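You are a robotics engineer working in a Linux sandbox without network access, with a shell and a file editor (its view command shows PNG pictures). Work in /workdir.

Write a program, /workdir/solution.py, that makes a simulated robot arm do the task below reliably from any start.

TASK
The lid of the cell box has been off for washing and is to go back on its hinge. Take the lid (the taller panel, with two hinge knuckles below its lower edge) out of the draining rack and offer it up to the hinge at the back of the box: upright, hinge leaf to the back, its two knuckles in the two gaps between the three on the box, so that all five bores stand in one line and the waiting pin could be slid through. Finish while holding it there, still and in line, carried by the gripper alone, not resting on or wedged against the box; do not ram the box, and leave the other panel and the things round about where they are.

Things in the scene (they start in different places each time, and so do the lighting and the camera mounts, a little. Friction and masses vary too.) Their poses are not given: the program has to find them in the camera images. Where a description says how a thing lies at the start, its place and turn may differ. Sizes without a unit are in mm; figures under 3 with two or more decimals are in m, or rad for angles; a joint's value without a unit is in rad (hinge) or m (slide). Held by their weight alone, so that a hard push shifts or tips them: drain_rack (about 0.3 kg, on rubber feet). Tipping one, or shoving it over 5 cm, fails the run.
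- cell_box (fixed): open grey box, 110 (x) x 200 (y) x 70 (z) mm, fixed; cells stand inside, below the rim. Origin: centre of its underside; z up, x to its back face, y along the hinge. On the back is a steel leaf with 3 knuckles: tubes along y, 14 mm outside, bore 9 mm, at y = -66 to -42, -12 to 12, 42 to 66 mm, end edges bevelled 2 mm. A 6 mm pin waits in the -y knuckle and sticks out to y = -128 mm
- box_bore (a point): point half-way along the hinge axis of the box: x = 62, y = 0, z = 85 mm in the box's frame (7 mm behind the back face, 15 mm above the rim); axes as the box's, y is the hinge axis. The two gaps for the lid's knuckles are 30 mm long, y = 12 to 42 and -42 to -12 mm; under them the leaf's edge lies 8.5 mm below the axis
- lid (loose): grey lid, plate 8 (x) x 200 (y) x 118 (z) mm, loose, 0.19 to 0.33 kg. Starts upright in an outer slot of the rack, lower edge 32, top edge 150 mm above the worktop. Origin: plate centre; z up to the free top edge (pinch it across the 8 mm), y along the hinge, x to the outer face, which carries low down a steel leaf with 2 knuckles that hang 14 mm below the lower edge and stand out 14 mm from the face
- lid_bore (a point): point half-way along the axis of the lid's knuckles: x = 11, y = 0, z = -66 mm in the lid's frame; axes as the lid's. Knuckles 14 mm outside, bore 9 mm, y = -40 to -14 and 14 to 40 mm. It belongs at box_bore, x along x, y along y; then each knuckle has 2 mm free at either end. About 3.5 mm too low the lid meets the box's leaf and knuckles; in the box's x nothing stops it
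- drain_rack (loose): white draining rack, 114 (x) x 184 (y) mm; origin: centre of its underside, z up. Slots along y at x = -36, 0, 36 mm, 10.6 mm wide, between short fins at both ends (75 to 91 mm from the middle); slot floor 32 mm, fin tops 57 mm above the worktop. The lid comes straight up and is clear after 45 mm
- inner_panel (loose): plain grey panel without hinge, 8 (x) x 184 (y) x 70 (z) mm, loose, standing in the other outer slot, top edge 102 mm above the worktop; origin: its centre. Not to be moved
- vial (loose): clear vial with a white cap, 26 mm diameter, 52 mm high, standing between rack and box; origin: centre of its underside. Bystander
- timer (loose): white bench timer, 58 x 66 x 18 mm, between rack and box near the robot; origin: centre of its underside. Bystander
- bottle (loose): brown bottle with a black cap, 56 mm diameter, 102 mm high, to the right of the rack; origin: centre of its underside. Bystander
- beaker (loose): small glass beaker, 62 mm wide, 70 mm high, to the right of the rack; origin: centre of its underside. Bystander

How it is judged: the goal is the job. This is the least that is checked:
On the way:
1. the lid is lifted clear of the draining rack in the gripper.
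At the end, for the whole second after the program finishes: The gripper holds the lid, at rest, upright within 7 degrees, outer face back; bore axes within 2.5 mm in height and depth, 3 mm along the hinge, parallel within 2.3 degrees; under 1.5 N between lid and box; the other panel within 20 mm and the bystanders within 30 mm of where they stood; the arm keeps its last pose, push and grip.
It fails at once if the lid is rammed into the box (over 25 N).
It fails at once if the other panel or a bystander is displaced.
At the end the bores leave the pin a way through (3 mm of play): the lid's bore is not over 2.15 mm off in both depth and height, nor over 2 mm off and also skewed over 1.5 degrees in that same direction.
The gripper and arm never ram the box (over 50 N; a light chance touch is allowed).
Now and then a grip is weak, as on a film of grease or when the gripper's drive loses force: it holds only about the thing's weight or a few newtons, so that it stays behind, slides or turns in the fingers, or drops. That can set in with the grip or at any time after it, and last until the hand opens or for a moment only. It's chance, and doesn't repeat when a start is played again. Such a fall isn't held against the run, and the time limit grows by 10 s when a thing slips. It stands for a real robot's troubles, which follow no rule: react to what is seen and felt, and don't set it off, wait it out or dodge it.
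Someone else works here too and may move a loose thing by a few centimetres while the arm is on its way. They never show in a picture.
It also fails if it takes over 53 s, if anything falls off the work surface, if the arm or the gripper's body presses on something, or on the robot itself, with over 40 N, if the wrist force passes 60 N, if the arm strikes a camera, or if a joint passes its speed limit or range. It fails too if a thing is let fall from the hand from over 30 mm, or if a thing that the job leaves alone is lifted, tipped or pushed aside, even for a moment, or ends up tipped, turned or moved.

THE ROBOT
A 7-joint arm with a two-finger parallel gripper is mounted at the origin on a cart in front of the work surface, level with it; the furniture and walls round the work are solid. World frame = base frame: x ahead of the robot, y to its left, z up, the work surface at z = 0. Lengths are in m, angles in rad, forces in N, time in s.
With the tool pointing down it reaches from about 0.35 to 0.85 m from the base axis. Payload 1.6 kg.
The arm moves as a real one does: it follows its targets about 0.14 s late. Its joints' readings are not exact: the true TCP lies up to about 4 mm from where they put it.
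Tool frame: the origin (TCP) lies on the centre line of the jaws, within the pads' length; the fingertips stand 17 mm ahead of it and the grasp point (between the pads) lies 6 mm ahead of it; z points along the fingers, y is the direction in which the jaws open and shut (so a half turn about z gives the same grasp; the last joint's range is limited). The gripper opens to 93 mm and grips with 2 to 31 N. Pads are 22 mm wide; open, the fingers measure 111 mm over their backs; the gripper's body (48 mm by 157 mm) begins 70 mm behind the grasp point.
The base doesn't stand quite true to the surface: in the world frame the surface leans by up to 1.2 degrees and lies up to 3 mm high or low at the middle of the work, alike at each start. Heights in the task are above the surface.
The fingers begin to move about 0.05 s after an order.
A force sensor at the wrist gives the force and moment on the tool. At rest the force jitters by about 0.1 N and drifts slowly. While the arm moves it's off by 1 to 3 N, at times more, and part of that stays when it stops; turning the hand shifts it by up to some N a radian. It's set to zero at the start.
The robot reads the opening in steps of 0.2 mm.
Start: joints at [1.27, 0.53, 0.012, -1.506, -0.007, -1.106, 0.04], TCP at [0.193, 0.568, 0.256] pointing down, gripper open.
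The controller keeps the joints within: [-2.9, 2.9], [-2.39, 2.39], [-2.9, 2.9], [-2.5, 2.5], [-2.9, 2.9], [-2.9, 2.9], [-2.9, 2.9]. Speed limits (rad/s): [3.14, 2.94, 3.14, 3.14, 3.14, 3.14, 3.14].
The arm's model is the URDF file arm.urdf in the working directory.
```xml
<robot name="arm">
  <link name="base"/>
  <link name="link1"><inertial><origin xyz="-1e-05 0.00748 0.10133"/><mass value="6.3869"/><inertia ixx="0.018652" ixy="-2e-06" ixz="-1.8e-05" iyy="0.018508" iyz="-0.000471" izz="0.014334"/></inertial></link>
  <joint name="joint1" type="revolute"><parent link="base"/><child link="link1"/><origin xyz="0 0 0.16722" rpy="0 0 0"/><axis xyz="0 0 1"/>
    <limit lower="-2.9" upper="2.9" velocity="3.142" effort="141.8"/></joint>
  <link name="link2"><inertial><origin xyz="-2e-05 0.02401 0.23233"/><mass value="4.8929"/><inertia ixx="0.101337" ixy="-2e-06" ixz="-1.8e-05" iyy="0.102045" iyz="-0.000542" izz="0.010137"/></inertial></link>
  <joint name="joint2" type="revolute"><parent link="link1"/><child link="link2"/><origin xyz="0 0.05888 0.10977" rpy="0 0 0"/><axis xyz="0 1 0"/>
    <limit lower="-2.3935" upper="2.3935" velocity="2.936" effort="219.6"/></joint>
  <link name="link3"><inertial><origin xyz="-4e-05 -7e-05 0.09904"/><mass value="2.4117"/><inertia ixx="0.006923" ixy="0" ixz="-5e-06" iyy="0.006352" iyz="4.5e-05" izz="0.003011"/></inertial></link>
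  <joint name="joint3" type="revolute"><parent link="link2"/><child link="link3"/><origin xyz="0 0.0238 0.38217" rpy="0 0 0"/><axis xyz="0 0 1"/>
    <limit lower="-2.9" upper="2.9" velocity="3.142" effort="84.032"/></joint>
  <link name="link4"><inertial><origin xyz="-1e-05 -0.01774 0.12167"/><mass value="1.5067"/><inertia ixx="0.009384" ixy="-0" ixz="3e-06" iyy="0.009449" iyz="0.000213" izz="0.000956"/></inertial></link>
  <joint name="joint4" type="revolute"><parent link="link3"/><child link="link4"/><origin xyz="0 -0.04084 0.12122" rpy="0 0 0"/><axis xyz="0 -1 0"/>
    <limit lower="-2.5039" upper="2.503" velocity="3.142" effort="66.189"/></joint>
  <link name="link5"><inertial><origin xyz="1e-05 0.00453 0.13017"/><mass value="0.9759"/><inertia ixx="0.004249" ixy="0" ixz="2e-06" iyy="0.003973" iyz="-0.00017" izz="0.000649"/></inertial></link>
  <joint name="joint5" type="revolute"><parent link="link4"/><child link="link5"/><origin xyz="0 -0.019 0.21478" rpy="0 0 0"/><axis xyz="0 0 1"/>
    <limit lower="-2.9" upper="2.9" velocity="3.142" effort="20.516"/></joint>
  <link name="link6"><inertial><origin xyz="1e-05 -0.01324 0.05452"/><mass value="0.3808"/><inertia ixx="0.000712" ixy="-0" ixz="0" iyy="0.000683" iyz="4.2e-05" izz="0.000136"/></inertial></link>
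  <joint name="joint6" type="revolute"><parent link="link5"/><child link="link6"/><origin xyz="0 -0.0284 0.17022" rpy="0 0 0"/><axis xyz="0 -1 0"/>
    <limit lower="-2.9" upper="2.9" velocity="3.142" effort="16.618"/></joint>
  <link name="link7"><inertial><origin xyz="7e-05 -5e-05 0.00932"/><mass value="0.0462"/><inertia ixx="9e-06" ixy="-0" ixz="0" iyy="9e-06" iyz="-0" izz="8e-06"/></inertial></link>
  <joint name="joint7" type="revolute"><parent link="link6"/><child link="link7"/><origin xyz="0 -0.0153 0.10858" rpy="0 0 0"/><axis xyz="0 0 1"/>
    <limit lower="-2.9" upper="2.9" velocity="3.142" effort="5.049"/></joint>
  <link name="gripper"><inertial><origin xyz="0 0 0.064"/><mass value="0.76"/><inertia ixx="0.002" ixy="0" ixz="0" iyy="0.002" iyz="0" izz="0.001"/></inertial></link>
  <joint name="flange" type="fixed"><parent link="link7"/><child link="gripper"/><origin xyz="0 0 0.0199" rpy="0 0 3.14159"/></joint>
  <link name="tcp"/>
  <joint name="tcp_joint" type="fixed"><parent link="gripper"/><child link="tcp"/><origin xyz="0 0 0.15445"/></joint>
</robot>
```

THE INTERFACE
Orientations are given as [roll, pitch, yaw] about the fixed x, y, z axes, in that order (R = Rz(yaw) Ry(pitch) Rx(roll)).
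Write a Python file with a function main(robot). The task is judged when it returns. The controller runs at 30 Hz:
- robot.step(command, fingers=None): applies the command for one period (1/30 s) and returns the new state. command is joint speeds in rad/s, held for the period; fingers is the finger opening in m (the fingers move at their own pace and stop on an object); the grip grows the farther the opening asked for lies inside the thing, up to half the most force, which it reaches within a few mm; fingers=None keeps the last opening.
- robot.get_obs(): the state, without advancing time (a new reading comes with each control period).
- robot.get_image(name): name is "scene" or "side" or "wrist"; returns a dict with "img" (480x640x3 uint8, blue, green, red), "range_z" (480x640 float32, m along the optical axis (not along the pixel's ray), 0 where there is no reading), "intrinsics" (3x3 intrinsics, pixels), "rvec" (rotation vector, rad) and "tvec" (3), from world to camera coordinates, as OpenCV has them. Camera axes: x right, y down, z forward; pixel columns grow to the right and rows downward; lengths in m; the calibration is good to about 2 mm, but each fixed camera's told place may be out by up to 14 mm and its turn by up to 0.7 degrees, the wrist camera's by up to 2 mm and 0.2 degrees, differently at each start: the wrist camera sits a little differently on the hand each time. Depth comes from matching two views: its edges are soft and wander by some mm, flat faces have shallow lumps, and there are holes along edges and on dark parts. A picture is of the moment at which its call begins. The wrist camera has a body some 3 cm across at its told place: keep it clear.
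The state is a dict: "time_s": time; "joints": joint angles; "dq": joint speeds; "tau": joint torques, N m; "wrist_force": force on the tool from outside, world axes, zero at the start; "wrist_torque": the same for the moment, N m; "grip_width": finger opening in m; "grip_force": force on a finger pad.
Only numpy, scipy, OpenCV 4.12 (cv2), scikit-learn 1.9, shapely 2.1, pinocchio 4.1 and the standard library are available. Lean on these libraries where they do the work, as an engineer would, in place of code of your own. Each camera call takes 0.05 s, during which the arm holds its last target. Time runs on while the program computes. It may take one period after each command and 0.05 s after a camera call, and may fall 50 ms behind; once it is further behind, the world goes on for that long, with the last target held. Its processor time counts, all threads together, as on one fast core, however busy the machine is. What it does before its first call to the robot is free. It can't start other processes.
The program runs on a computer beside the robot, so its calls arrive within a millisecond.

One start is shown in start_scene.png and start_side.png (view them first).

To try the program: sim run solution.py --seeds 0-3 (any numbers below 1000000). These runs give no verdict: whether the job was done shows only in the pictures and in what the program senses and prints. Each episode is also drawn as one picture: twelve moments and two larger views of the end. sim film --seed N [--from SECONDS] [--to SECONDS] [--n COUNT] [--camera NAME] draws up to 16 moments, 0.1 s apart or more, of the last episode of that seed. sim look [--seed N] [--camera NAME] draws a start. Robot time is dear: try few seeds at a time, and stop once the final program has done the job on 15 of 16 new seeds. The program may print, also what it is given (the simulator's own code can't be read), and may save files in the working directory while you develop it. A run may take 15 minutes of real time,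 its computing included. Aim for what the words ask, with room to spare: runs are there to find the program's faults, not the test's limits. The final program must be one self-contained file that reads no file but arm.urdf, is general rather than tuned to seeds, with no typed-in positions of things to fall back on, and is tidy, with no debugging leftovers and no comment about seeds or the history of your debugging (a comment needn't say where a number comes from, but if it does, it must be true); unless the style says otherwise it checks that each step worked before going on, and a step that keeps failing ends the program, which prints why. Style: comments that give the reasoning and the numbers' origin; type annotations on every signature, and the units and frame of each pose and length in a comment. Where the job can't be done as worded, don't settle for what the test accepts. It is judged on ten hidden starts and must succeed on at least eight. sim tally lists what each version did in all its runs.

View /workdir/start_scene.png

View /workdir/start_side.png

```bash
cd /workdir; ls -la; cat arm.urdf | head -5; sim --help; sim run --help; sim film --help; sim look --help; nproc; python3 -V
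```

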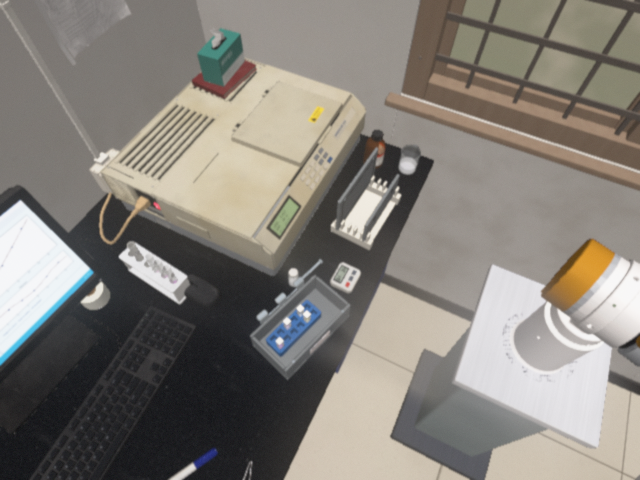

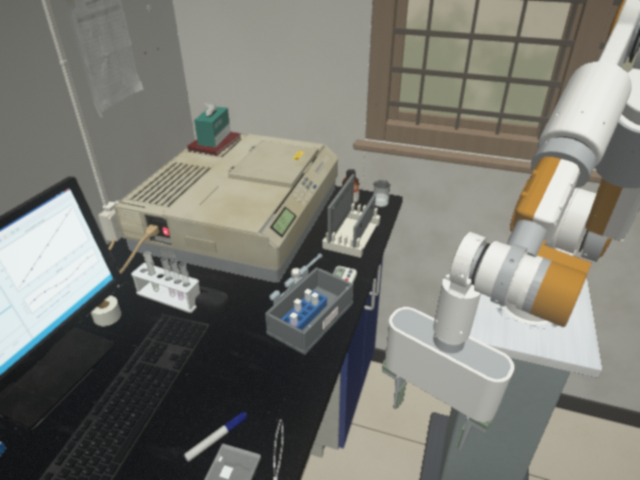

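```text
total 812
drwxr-xr-x  3 agent agent   4096 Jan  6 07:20 .
drwxr-xr-x 23 root  root    4096 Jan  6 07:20 ..
-rw-r--r--  1 agent agent   3467 Jan  1  1970 arm.urdf
drwxr-xr-x  2 agent agent   4096 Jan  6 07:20 pics
-rw-r--r--  1 agent agent 446962 Jan  1  1970 start_scene.png
-rw-r--r--  1 agent agent 361115 Jan  1  1970 start_side.png
<robot name="arm">
  <link name="base"/>
  <link name="link1"><inertial><origin xyz="-1e-05 0.00748 0.10133"/><mass value="6.3869"/><inertia ixx="0.018652" ixy="-2e-06" ixz="-1.8e-05" iyy="0.018508" iyz="-0.000471" izz="0.014334"/></inertial></link>
  <joint name="joint1" type="revolute"><parent link="base"/><child link="link1"/><origin xyz="0 0 0.16722" rpy="0 0 0"/><axis xyz="0 0 1"/>
    <limit lower="-2.9" upper="2.9" velocity="3.142" effort="141.8"/></joint>
usage: sim [-h] {run,look,film,tally} ...

positional arguments:
  {run,look,film,tally}

options:
  -h, --help            show this help message and exit
usage: sim run [-h] [--seeds SEEDS] [--film] program

positional arguments:
  program

options:
  -h, --help     show this help message and exit
  --seeds SEEDS
  --film
usage: sim film [-h] [--seed SEED] [--from START] [--to STOP] [--n N]
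                [--camera CAMERA]

options:
  -h, --help       show this help message and exit
  --seed SEED
  --from START
  --to STOP
  --n N
  --camera CAMERA
usage: sim look [-h] [--seed SEED] [--camera CAMERA]

options:
  -h, --help       show this help message and exit
  --seed SEED
  --camera CAMERA
4
Python 3.13.15
```

```bash
cd /workdir; mkdir -p dev; cat > dev/grab0.py <<'E'
import numpy as np, pickle, time, os
def main(robot):
    o=robot.get_obs(); print(o)
    d={n:robot.get_image(n) for n in ("scene","side","wrist")}
    for n in d: print(n,{k:v for k,v in d[n].items() if k not in("img","range_z")})
    d['obs']=o
    print(os.getcwd())
    pickle.dump(d,open(f"dev/g0_{int(time.time()*1000)%10**8}.pkl","wb"))
E
sim run dev/grab0.py --seeds 0-3; ls dev pics; sim look --seed 1 --camera wrist
```

```text
seed 0: ran (1.45 s)
  peaks (forces smoothed over 0.04 s; joint_speed as a share of its limit): {'wrist_N': 0.04, 'joint_speed': 0.0}
  printed:
    {'time_s': 0.0, 'joints': array([ 1.27021813,  0.5306788 ,  0.0118843 , -1.50564995, -0.00656463,
           -1.10612698,  0.04040249]), 'dq': array([-7.34748347e-04, -1.82573694e-04, -3.34660575e-04,  2.34339622e-04,
            1.23087829e-04,  4.37621317e-04,  6.17433652e-05]), 'tau': array([-6.23869304e-01, -2.92365499e+01, -1.46856950e+00,  9.55286665e+00,
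           -4.53794395e-01,  1.88019366e-03,  1.80959223e-02]), 'wrist_force': array([0., 0., 0.]), 'wrist_torque': array([-0.00145594, -0.00094176, -0.00218997]), 'grip_force': 0.0, 'grip_width': 0.093288}
    scene {'intrinsics': array([[435.69014098,   0.        , 321.5392219 ],
           [  0.        , 435.69014098, 235.13576866],
           [  0.        ,   0.        ,   1.        ]]), 'rvec': array([ 0.55251559, -2.86900523,  0.84274381]), 'tvec': array([0.46907994, 0.22211691, 0.99574526])}
    side {'intrinsics': array([[496.66514773,   0.        , 317.37758768],
           [  0.        , 496.66514773, 233.62772975],
           [  0.        ,   0.        ,   1.        ]]), 'rvec': array([ 0.43872281, -2.63958867,  1.36283809]), 'tvec': array([0.4968021 , 0.1711346 , 1.22523546])}
    wrist {'intrinsics': array([[499.88409943,   0.        , 312.65150244],
           [  0.        , 499.88409943, 241.91314856],
           [  0.        ,   0.        ,   1.        ]]), 'rvec': array([-2.82676998,  0.46745661,  0.0658932 ]), 'tvec': array([-0.00142349,  0.5396832 ,  0.56015066])}
    /workdir
seed 1: ran (1.45 s)
  peaks (forces smoothed over 0.04 s; joint_speed as a share of its limit): {'wrist_N': 0.04, 'joint_speed': 0.0}
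  printed:
    {'time_s': 0.0, 'joints': array([ 1.27021969,  0.53068023,  0.01188213, -1.5056515 , -0.00656419,
           -1.10612286,  0.04039941]), 'dq': array([-6.43996247e-04,  4.79041451e-05,  8.49376819e-04,  7.71224590e-04,
            2.00990042e-04, -3.34529282e-05,  2.39543269e-04]), 'tau': array([-6.21227224e-01, -2.92168903e+01, -1.45911842e+00,  9.57626918e+00,
           -4.36281885e-01,  9.43085234e-03,  1.77881061e-02]), 'wrist_force': array([0., 0., 0.]), 'wrist_torque': array([ 0.00216108, -0.00494446,  0.00146287]), 'grip_force': 0.0, 'grip_width': 0.093288}
    scene {'intrinsics': array([[435.69014098,   0.        , 321.5392219 ],
           [  0.        , 435.69014098, 235.13576866],
           [  0.        ,   0.        ,   1.        ]]), 'rvec': array([ 0.65648657, -2.83317655,  0.83350796]), 'tvec': array([0.51543785, 0.24185306, 0.97995576])}
    side {'intrinsics': array([[496.66514773,   0.        , 317.37758768],
           [  0.        , 496.66514773, 233.62772975],
           [  0.        ,   0.        ,   1.        ]]), 'rvec': array([ 0.41725211, -2.66362943,  1.35607707]), 'tvec': array([0.49246693, 0.17228044, 1.24965782])}
    wrist {'intrinsics': array([[499.88409943,   0.        , 312.65150244],
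           [  0.        , 499.88409943, 241.91314856],
           [  0.        ,   0.        ,   1.        ]]), 'rvec': array([-2.82676998,  0.46745661,  0.0658932 ]), 'tvec': array([-0.00142366,  0.53968297,  0.56015152])}
    /workdir
seed 2: ran (1.45 s)
  peaks (forces smoothed over 0.04 s; joint_speed as a share of its limit): {'wrist_N': 0.04, 'joint_speed': 0.0}
  printed:
    {'time_s': 0.0, 'joints': array([ 1.27022179,  0.53068028,  0.01188313, -1.50565009, -0.00656588,
           -1.10612161,  0.04040045]), 'dq': array([ 2.72724109e-04,  2.95518022e-04,  5.51230895e-04, -2.18100902e-04,
            1.24378360e-04, -3.50114246e-04,  4.77044780e-05]), 'tau': array([-6.24223971e-01, -2.92349355e+01, -1.48850123e+00,  9.55265221e+00,
           -4.48408441e-01,  3.21446184e-03, -3.16902900e-03]), 'wrist_force': array([0., 0., 0.]), 'wrist_torque': array([ 0.00054426,  0.00283945, -0.00154647]), 'grip_force': 0.0, 'grip_width': 0.093288}
    scene {'intrinsics': array([[435.69014098,   0.        , 321.5392219 ],
           [  0.        , 435.69014098, 235.13576866],
           [  0.        ,   0.        ,   1.        ]]), 'rvec': array([ 0.63517907, -2.84791379,  0.83438631]), 'tvec': array([0.47504593, 0.2368719 , 0.99117726])}
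    side {'intrinsics': array([[496.66514773,   0.        , 317.37758768],
           [  0.        , 496.66514773, 233.62772975],
           [  0.        ,   0.        ,   1.        ]]), 'rvec': array([ 0.42836208, -2.63771786,  1.33388488]), 'tvec': array([0.54099297, 0.1659297 , 1.22890198])}
    wrist {'intrinsics': array([[499.88409943,   0.        , 312.65150244],
           [  0.        , 499.88409943, 241.91314856],
           [  0.        ,   0.        ,   1.        ]]), 'rvec': array([-2.82676998,  0.46745661,  0.0658932 ]), 'tvec': array([-0.00142685,  0.53968111,  0.56015356])}
    /workdir
seed 3: ran (1.45 s)
  peaks (forces smoothed over 0.04 s; joint_speed as a share of its limit): {'wrist_N': 0.04, 'joint_speed': 0.0}
  printed:
    {'time_s': 0.0, 'joints': array([ 1.27022028,  0.53068   ,  0.01188158, -1.50565027, -0.00656209,
           -1.10612368,  0.04040094]), 'dq': array([-5.12231205e-05,  4.18001797e-04,  5.68412494e-05, -7.36045284e-05,
           -1.76292483e-04, -8.82136761e-04, -3.32271828e-05]), 'tau': array([-6.04264366e-01, -2.92265402e+01, -1.47823718e+00,  9.53469803e+00,
           -4.48919555e-01,  1.46253793e-02,  2.18911459e-02]), 'wrist_force': array([0., 0., 0.]), 'wrist_torque': array([-0.00143829, -0.00199949, -0.00305757]), 'grip_force': 0.0, 'grip_width': 0.093288}
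    scene {'intrinsics': array([[435.69014098,   0.        , 321.5392219 ],
           [  0.        , 435.69014098, 235.13576866],
           [  0.        ,   0.        ,   1.        ]]), 'rvec': array([ 0.6695313 , -2.84370857,  0.84447417]), 'tvec': array([0.48534735, 0.24963117, 0.99833237])}
    side {'intrinsics': array([[496.66514773,   0.        , 317.37758768],
           [  0.        , 496.66514773, 233.62772975],
           [  0.        ,   0.        ,   1.        ]]), 'rvec': array([ 0.51511002, -2.64065458,  1.35691747]), 'tvec': array([0.50704861, 0.19718941, 1.23438476])}
    wrist {'intrinsics': array([[499.88409943,   0.        , 312.65150244],
           [  0.        , 499.88409943, 241.91314856],
           [  0.        ,   0.        ,   1.        ]]), 'rvec': array([-2.82676998,  0.46745661,  0.0658932 ]), 'tvec': array([-0.00142465,  0.53968262,  0.56015088])}
    /workdir
4 run
dev:
g0_20037678.pkl
g0_20037679.pkl
g0_20037896.pkl
g0_20037899.pkl
grab0.py

pics:
picture: /workdir/pics/look_1.png
```

```bash
cd /workdir; cat > dev/v0.py <<'E'
import pickle,glob,cv2,numpy as np,pinocchio as pin
np.set_printoptions(precision=4,suppress=True)
m=pin.buildModelFromUrdf('arm.urdf');D=m.createData()
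def cloud(im):
    K=im['intrinsics'];z=im['range_z'];v,u=np.mgrid[:480,:640]
    P=np.stack([(u-K[0,2])/K[0,0]*z,(v-K[1,2])/K[1,1]*z,z],-1)
    R=cv2.Rodrigues(im['rvec'])[0]
    return (P-im['tvec'])@R
rows=[]
for f in sorted(glob.glob('dev/g0*.pkl')):
    d=pickle.load(open(f,'rb'))
    pin.framesForwardKinematics(m,D,d['obs']['joints']);T=D.oMf[m.getFrameId('tcp')].homogeneous
    row=[]
    for n in('scene','side','wrist'):
        im=d[n];R=cv2.Rodrigues(im['rvec'])[0];C=np.eye(4);C[:3,:3]=R.T;C[:3,3]=-R.T@im['tvec']
        print(n,C[:3,3])
        if n=='wrist':print(T,np.linalg.inv(T)@C);continue
        P=cloud(im)[im['range_z']>0];c=im['img'][im['range_z']>0]
        ok=(P[:,0]>.2)&(P[:,0]<.9)&(abs(P[:,1])<.6)&(P[:,2]<.3)&(P[:,2]>-.05);P=P[ok];c=c[ok];o=np.argsort(P[:,2]);P=P[o];c=c[o]
        H=np.zeros((350,600,3),np.uint8)
        H[((.9-P[:,0])*500).astype(int),((.6-P[:,1])*500).astype(int)]=cv2.applyColorMap(np.clip((P[:,2]+.02)*1200,0,255).astype(np.uint8),cv2.COLORMAP_TURBO)[:,0]
        row.append(H)
    rows.append(np.hstack(row))
cv2.imwrite('dev/a.png',np.vstack(rows))
ds=[pickle.load(open(f,'rb')) for f in sorted(glob.glob('dev/g0*.pkl'))]
cv2.imwrite('dev/b.png',np.vstack([np.hstack([cv2.resize(d['scene']['img'][100:400,200:480],None,fx=2,fy=2) for d in ds[i:i+2]]) for i in (0,2)]))
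E
python3 dev/v0.py
```

View /workdir/dev/a.png

View /workdir/dev/b.png

View /workdir/pics/look_1.png

```text
scene [0.3038 0.5074 0.9563]
side [0.2188 1.0166 0.8655]
wrist [0.2181 0.6369 0.3896]
[[ 0.3219  0.9468 -0.0004  0.1931]
 [ 0.9468 -0.3219 -0.0007  0.568 ]
 [-0.0008 -0.0001 -1.      0.255 ]
 [ 0.      0.      0.      1.    ]] [[-0.     -0.9614 -0.275   0.0732]
 [ 1.     -0.      0.      0.0015]
 [-0.     -0.275   0.9614 -0.1346]
 [ 0.      0.      0.      1.    ]]
scene [0.3161 0.5209 0.9609]
side [0.1931 1.0177 0.8641]
wrist [0.2181 0.6369 0.3896]
[[ 0.3219  0.9468 -0.0004  0.1931]
 [ 0.9468 -0.3219 -0.0007  0.568 ]
 [-0.0008 -0.0001 -1.      0.255 ]
 [ 0.      0.      0.      1.    ]] [[-0.     -0.9614 -0.275   0.0732]
 [ 1.     -0.      0.      0.0015]
 [-0.     -0.275   0.9614 -0.1346]
 [ 0.      0.      0.      1.    ]]
scene [0.3306 0.522  0.9501]
side [0.2116 1.0167 0.8691]
wrist [0.2181 0.6369 0.3896]
[[ 0.3219  0.9468 -0.0004  0.1931]
 [ 0.9468 -0.3219 -0.0007  0.568 ]
 [-0.0008 -0.0001 -1.      0.255 ]
 [ 0.      0.      0.      1.    ]] [[-0.     -0.9614 -0.275   0.0732]
 [ 1.     -0.      0.      0.0015]
 [-0.     -0.275   0.9614 -0.1346]
 [ 0.      0.      0.      1.    ]]
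scene [0.311  0.5013 0.9554]
side [0.1933 1.0126 0.8453]
wrist [0.2181 0.6369 0.3896]
[[ 0.3219  0.9468 -0.0004  0.1931]
 [ 0.9468 -0.3219 -0.0007  0.568 ]
 [-0.0008 -0.0001 -1.      0.255 ]
 [ 0.      0.      0.      1.    ]] [[-0.     -0.9614 -0.275   0.0732]
 [ 1.     -0.      0.      0.0015]
 [-0.     -0.275   0.9614 -0.1346]
 [ 0.      0.      0.      1.    ]]
```

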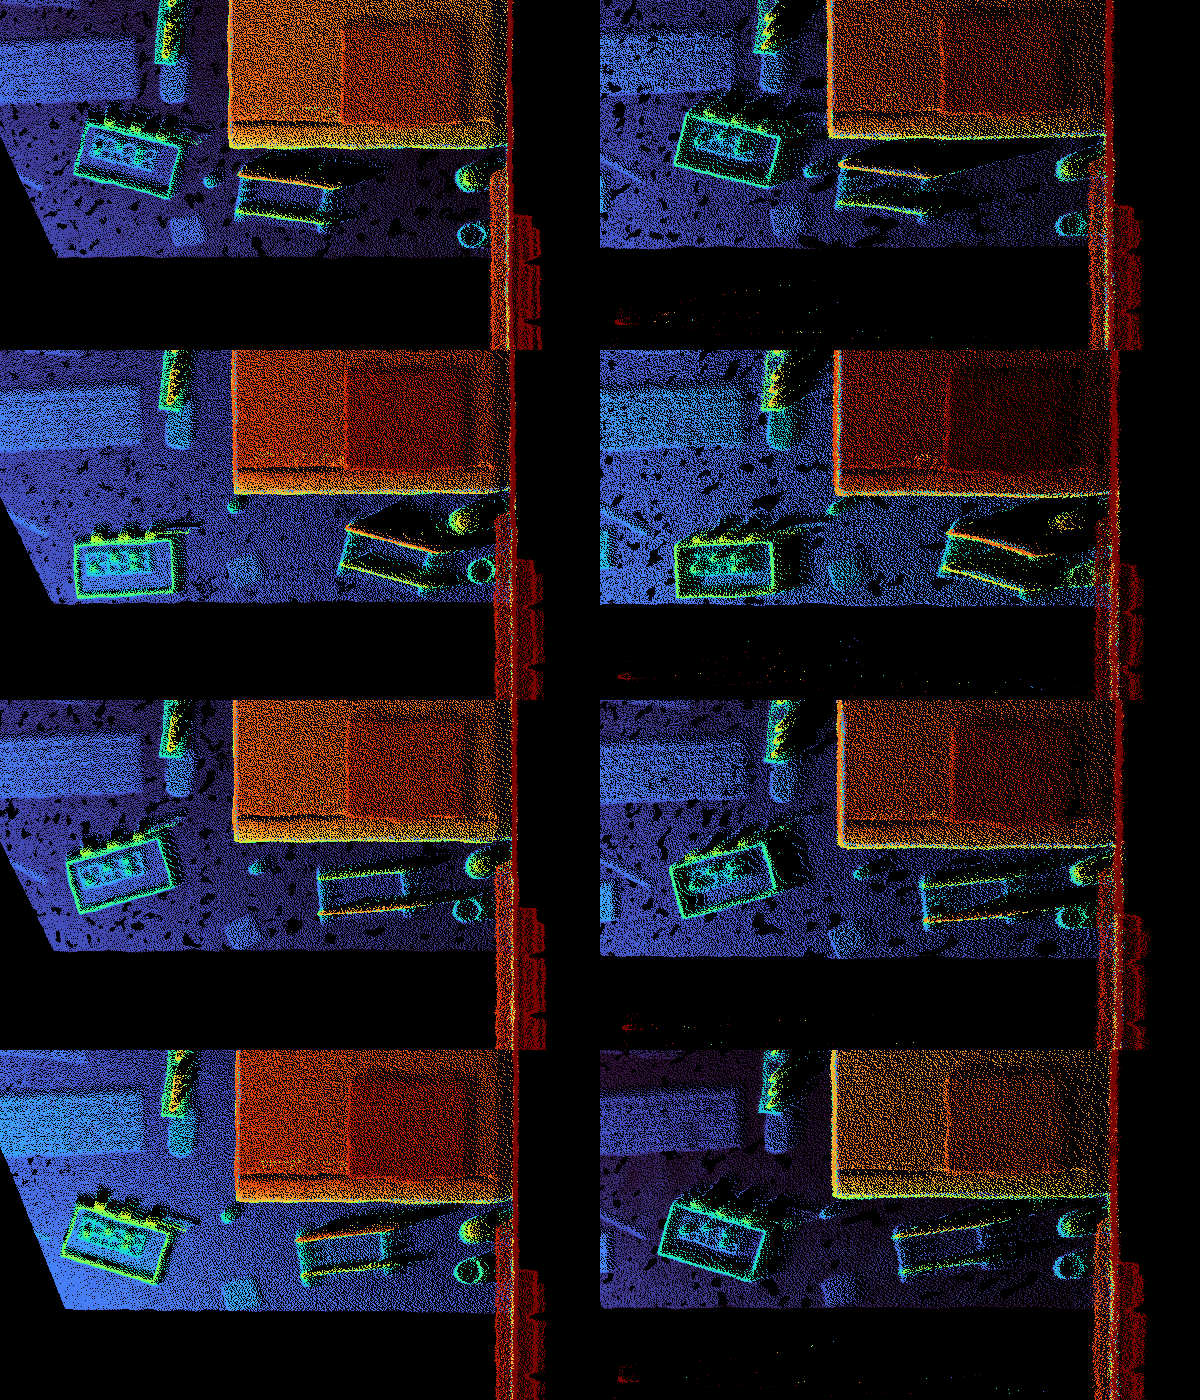

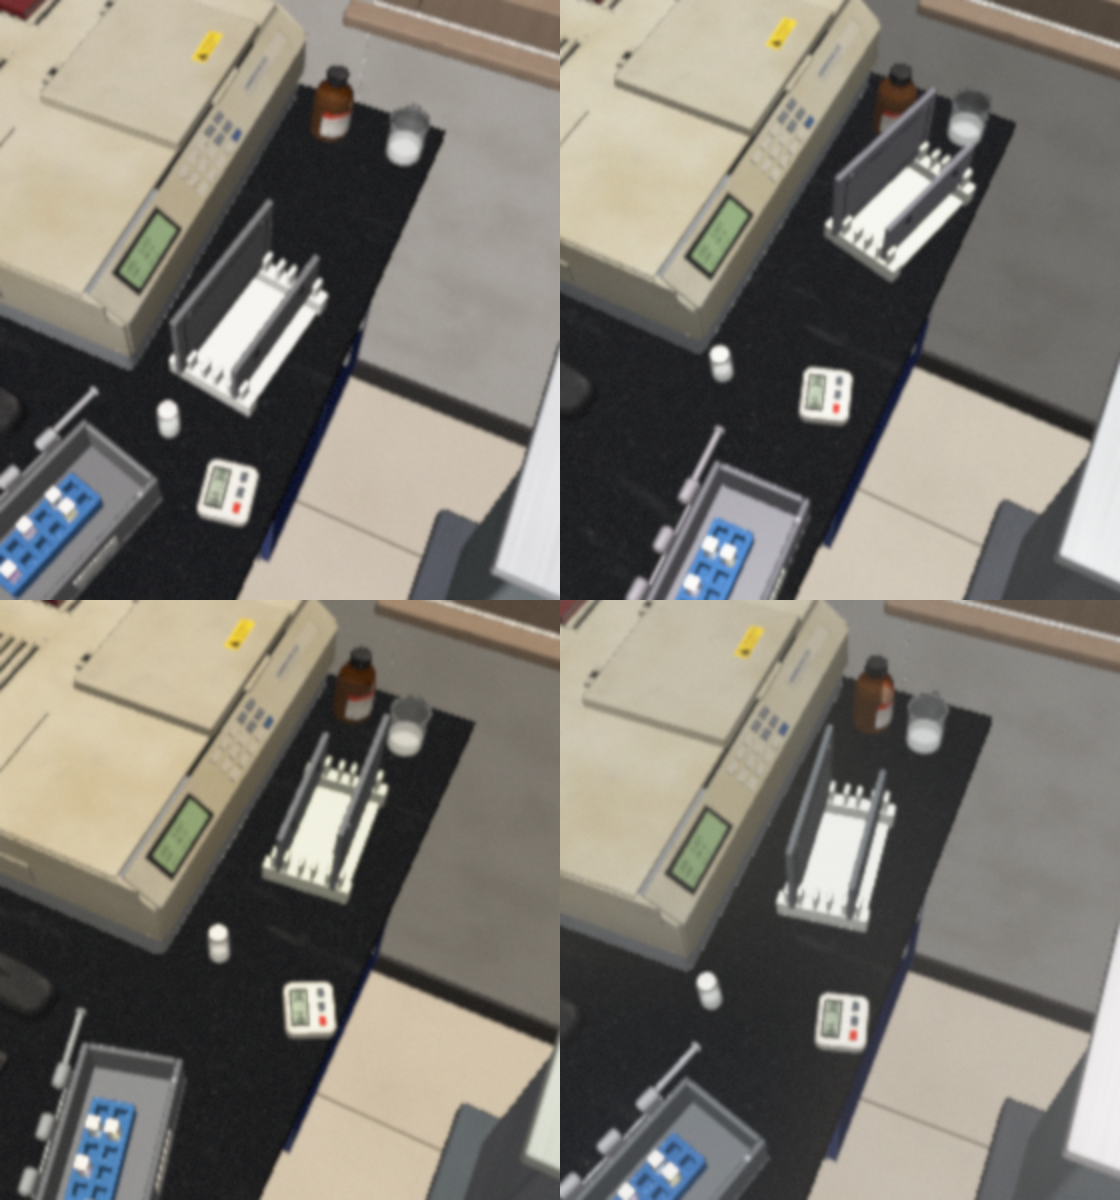

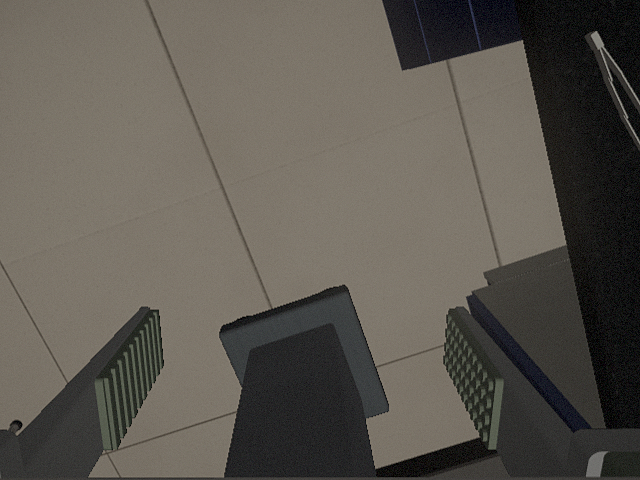

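```bash
cd /workdir; cat > dev/base.py <<'E'
import numpy as np, cv2, pinocchio as pin, pickle, time
from scipy.spatial.transform import Rotation as Rot
from scipy import ndimage
DT=1/30
MODEL=pin.buildModelFromUrdf('arm.urdf');DATA=MODEL.createData();TCP=MODEL.getFrameId('tcp')
def fk(q):
    pin.framesForwardKinematics(MODEL,DATA,q);return DATA.oMf[TCP].homogeneous.copy()
def ik(T,q):
    q=q.copy()
    for _ in range(30):
        C=fk(q);e=np.r_[T[:3,3]-C[:3,3],pin.log3(T[:3,:3]@C[:3,:3].T)]
        if np.abs(e).max()<1e-6:break
        J=pin.computeFrameJacobian(MODEL,DATA,q,TCP,pin.LOCAL_WORLD_ALIGNED)
        J[:,2]=0
        q+=J.T@np.linalg.solve(J@J.T+1e-6*np.eye(6),e)
    return q
def pose(R,p):
    T=np.eye(4);T[:3,:3]=R;T[:3,3]=p;return T
def down(p,yaw):
    return pose(Rot.from_euler('xyz',[np.pi,0,yaw]).as_matrix(),p)
def campose(im):
    R=cv2.Rodrigues(im['rvec'])[0];return pose(R.T,-R.T@im['tvec'])
def cloud(im,s=1):
    K=im['intrinsics'];z=im['range_z'][::s,::s];v,u=np.mgrid[:480:s,:640:s]
    P=np.stack([(u-K[0,2])/K[0,0]*z,(v-K[1,2])/K[1,1]*z,z],-1)[z>0]
    C=campose(im);return P@C[:3,:3].T+C[:3,3]
def plane(P):
    Q=P[np.abs(P[:,2])<.04];Q=Q[::max(1,len(Q)//4000)]
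    h,e=np.histogram(Q[:,2],16);c=np.array([0,0,(e[h.argmax()]+e[h.argmax()+1])/2]);A=np.c_[Q[:,:2],np.ones(len(Q))]
    for tol in(.012,.008,.005,.004,.003,.003):
        k=np.abs(A@c-Q[:,2])<tol;c=np.linalg.lstsq(A[k],Q[k,2],rcond=None)[0]
    return c
def coarse(im):
    P=cloud(im);P=P[(P[:,0]>.3)&(P[:,0]<.9)&(abs(P[:,1])<.6)&(P[:,2]<.3)&(P[:,2]>-.05)]
    c=plane(P);h=P[:,2]-P[:,:2]@c[:2]-c[2]
    g=.004;H=np.zeros((150,300),np.float32)
    np.maximum.at(H,(((P[:,0]-.3)/g).astype(int),((P[:,1]+.6)/g).astype(int)),h)
    X,Y=np.mgrid[-35:36,-35:36]*g;out={}
    for name in('box','lid'):
        best=(-9,)
        if name=='box':on=((H>.05)&(H<.085));off=H>.03
        else:on=(H>.125)&(H<.165);off=H>.115
        on=cv2.dilate(on.astype(np.float32),np.ones((2,2)));off=off.astype(np.float32)
        for a in np.radians(np.arange(-90,90,3)):
            x=np.abs(X*np.cos(a)+Y*np.sin(a));y=np.abs(-X*np.sin(a)+Y*np.cos(a))
            if name=='box':d=np.maximum(x-.053,y-.098);k1=np.abs(d)<.003;k2=(d>.012)&(d<.028)
            else:d=np.maximum(x,y-.097);k1=d<.003;k2=(d>.012)&(d<.028)
            S=cv2.filter2D(on,-1,(k1/k1.sum()).astype(np.float32))-cv2.filter2D(off,-1,(k2/k2.sum()).astype(np.float32))
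            i,j=np.unravel_index(S.argmax(),S.shape)
            if S[i,j]>best[0]:best=(S[i,j],.3+i*g,-.6+j*g,a)
        out[name]=np.array(best)
    return c,out
class Arm:
    def __init__(s,r):
        s.r=r;s.o=r.get_obs();s.q=s.o['joints'].copy();s.log=[];s.ims=[]
    def step(s,q,f=None):
        s.o=s.r.step((q-s.q)/DT,f);s.q=q;s.log.append((s.o,q))
    def wait(s,t,f=None):
        for _ in range(round(t/DT)):s.step(s.q,f)
    def move(s,T,t,f=None):
        A=fk(s.q);w=pin.log3(T[:3,:3]@A[:3,:3].T);n=round(t/DT)
        for i in range(1,n+1):
            u=i/n;u=u**3*(10-15*u+6*u*u)
            s.step(ik(pose(pin.exp3(w*u)@A[:3,:3],A[:3,3]+u*(T[:3,3]-A[:3,3])),s.q),f)
    def snap(s,tag,n='wrist'):
        o=s.r.get_obs();im=s.r.get_image(n);im['obs']=o;im['tag']=tag;im['cam']=n;s.ims.append(im);return im
E
cat > dev/t1.py <<'E'
exec(open('dev/base.py').read())
import glob
np.set_printoptions(precision=4,suppress=True)
for f in sorted(glob.glob('dev/g0*.pkl')):
    d=pickle.load(open(f,'rb'))
    for n in('scene','side'):
        t=time.process_time();print(coarse(d[n]),time.process_time()-t)
    P=cloud(d['scene']);c=coarse(d['scene'])[0]
    for x in np.arange(.58,.72,.02):
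        k=(P[:,0]>x)&(P[:,0]<x+.02)&(P[:,1]<.05)&(P[:,1]>-.3);print(round(x,2),round(np.percentile(P[k,2]-P[k,:2]@c[:2]-c[2],98),3),end='; ')
    print()
q=d['obs']['joints']
for p,y in[((.48,.35,.25),np.pi/2),((.48,-.15,.25),np.pi/2),((.48,-.15,.25),0),((.48,-.15,.25),-np.pi/2),((.48,.35,.25),-np.pi/2)]:
    q=ik(down(p,y),q);print(q)
E
python3 dev/t1.py
```

```text
(array([-0.0184,  0.0136, -0.0038]), {'box': array([ 0.9053,  0.58  ,  0.344 , -0.2094]), 'lid': array([ 0.9927,  0.54  ,  0.024 , -0.1571])}) 1.144160674
(array([-0.0121,  0.0095, -0.0008]), {'box': array([ 0.8766,  0.6   ,  0.344 , -0.2618]), 'lid': array([ 0.989 ,  0.556 ,  0.02  , -0.1047])}) 1.126197925
0.58 0.024; 0.6 0.139; 0.62 0.154; 0.64 0.179; 0.66 0.18; 0.68 0.181; 0.7 0.182; 0.72 0.181; 
(array([-0.0145, -0.0021,  0.0079]), {'box': array([0.9092, 0.464 , 0.348 , 0.0524]), 'lid': array([ 0.9793,  0.524 , -0.188 , -0.2618])}) 1.1750514980000002
(array([-0.0163, -0.0083,  0.022 ]), {'box': array([0.9167, 0.464 , 0.344 , 0.0524]), 'lid': array([ 0.9775,  0.512 , -0.2   , -0.2618])}) 1.087502228
0.58 0.006; 0.6 0.131; 0.62 0.148; 0.64 0.172; 0.66 0.18; 0.68 0.18; 0.7 0.181; 0.72 0.18; 
(array([-0.0177,  0.01  ,  0.0006]), {'box': array([0.9168, 0.552 , 0.36  , 0.2618]), 'lid': array([ 0.9945,  0.48  , -0.14  ,  0.1047])}) 1.1241873019999993
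(array([-0.0209, -0.0012,  0.0097]), {'box': array([0.9331, 0.54  , 0.352 , 0.2618]), 'lid': array([ 0.9563,  0.468 , -0.144 ,  0.1047])}) 1.0911146140000003
0.58 0.014; 0.6 0.126; 0.62 0.145; 0.64 0.17; 0.66 0.18; 0.68 0.18; 0.7 0.18; 0.72 0.18; 
(array([-0.0265,  0.0118,  0.0184]), {'box': array([ 0.8766,  0.512 ,  0.368 , -0.3142]), 'lid': array([ 0.9982,  0.532 , -0.092 ,  0.1571])}) 0.9870976910000007
(array([-0.0265,  0.0079, -0.0024]), {'box': array([ 0.899 ,  0.516 ,  0.372 , -0.3142]), 'lid': array([ 0.9909,  0.54  , -0.092 ,  0.1571])}) 0.9856565340000003
0.58 0.125; 0.6 0.144; 0.62 0.17; 0.64 0.18; 0.66 0.18; 0.68 0.18; 0.7 0.18; 0.72 0.18; 
[ 0.6574  0.5244  0.0119 -1.5313 -0.0067 -1.0859 -0.8999]
[-0.2703  0.3678  0.0119 -1.7909 -0.0051 -0.9829 -1.8272]
[-0.2703  0.3678  0.0119 -1.7909 -0.0051 -0.9829 -0.2564]
[-0.2703  0.3678  0.0119 -1.7909 -0.0051 -0.9829  1.3144]
[ 0.6574  0.5244  0.0119 -1.5313 -0.0067 -1.0859  2.2417]
```

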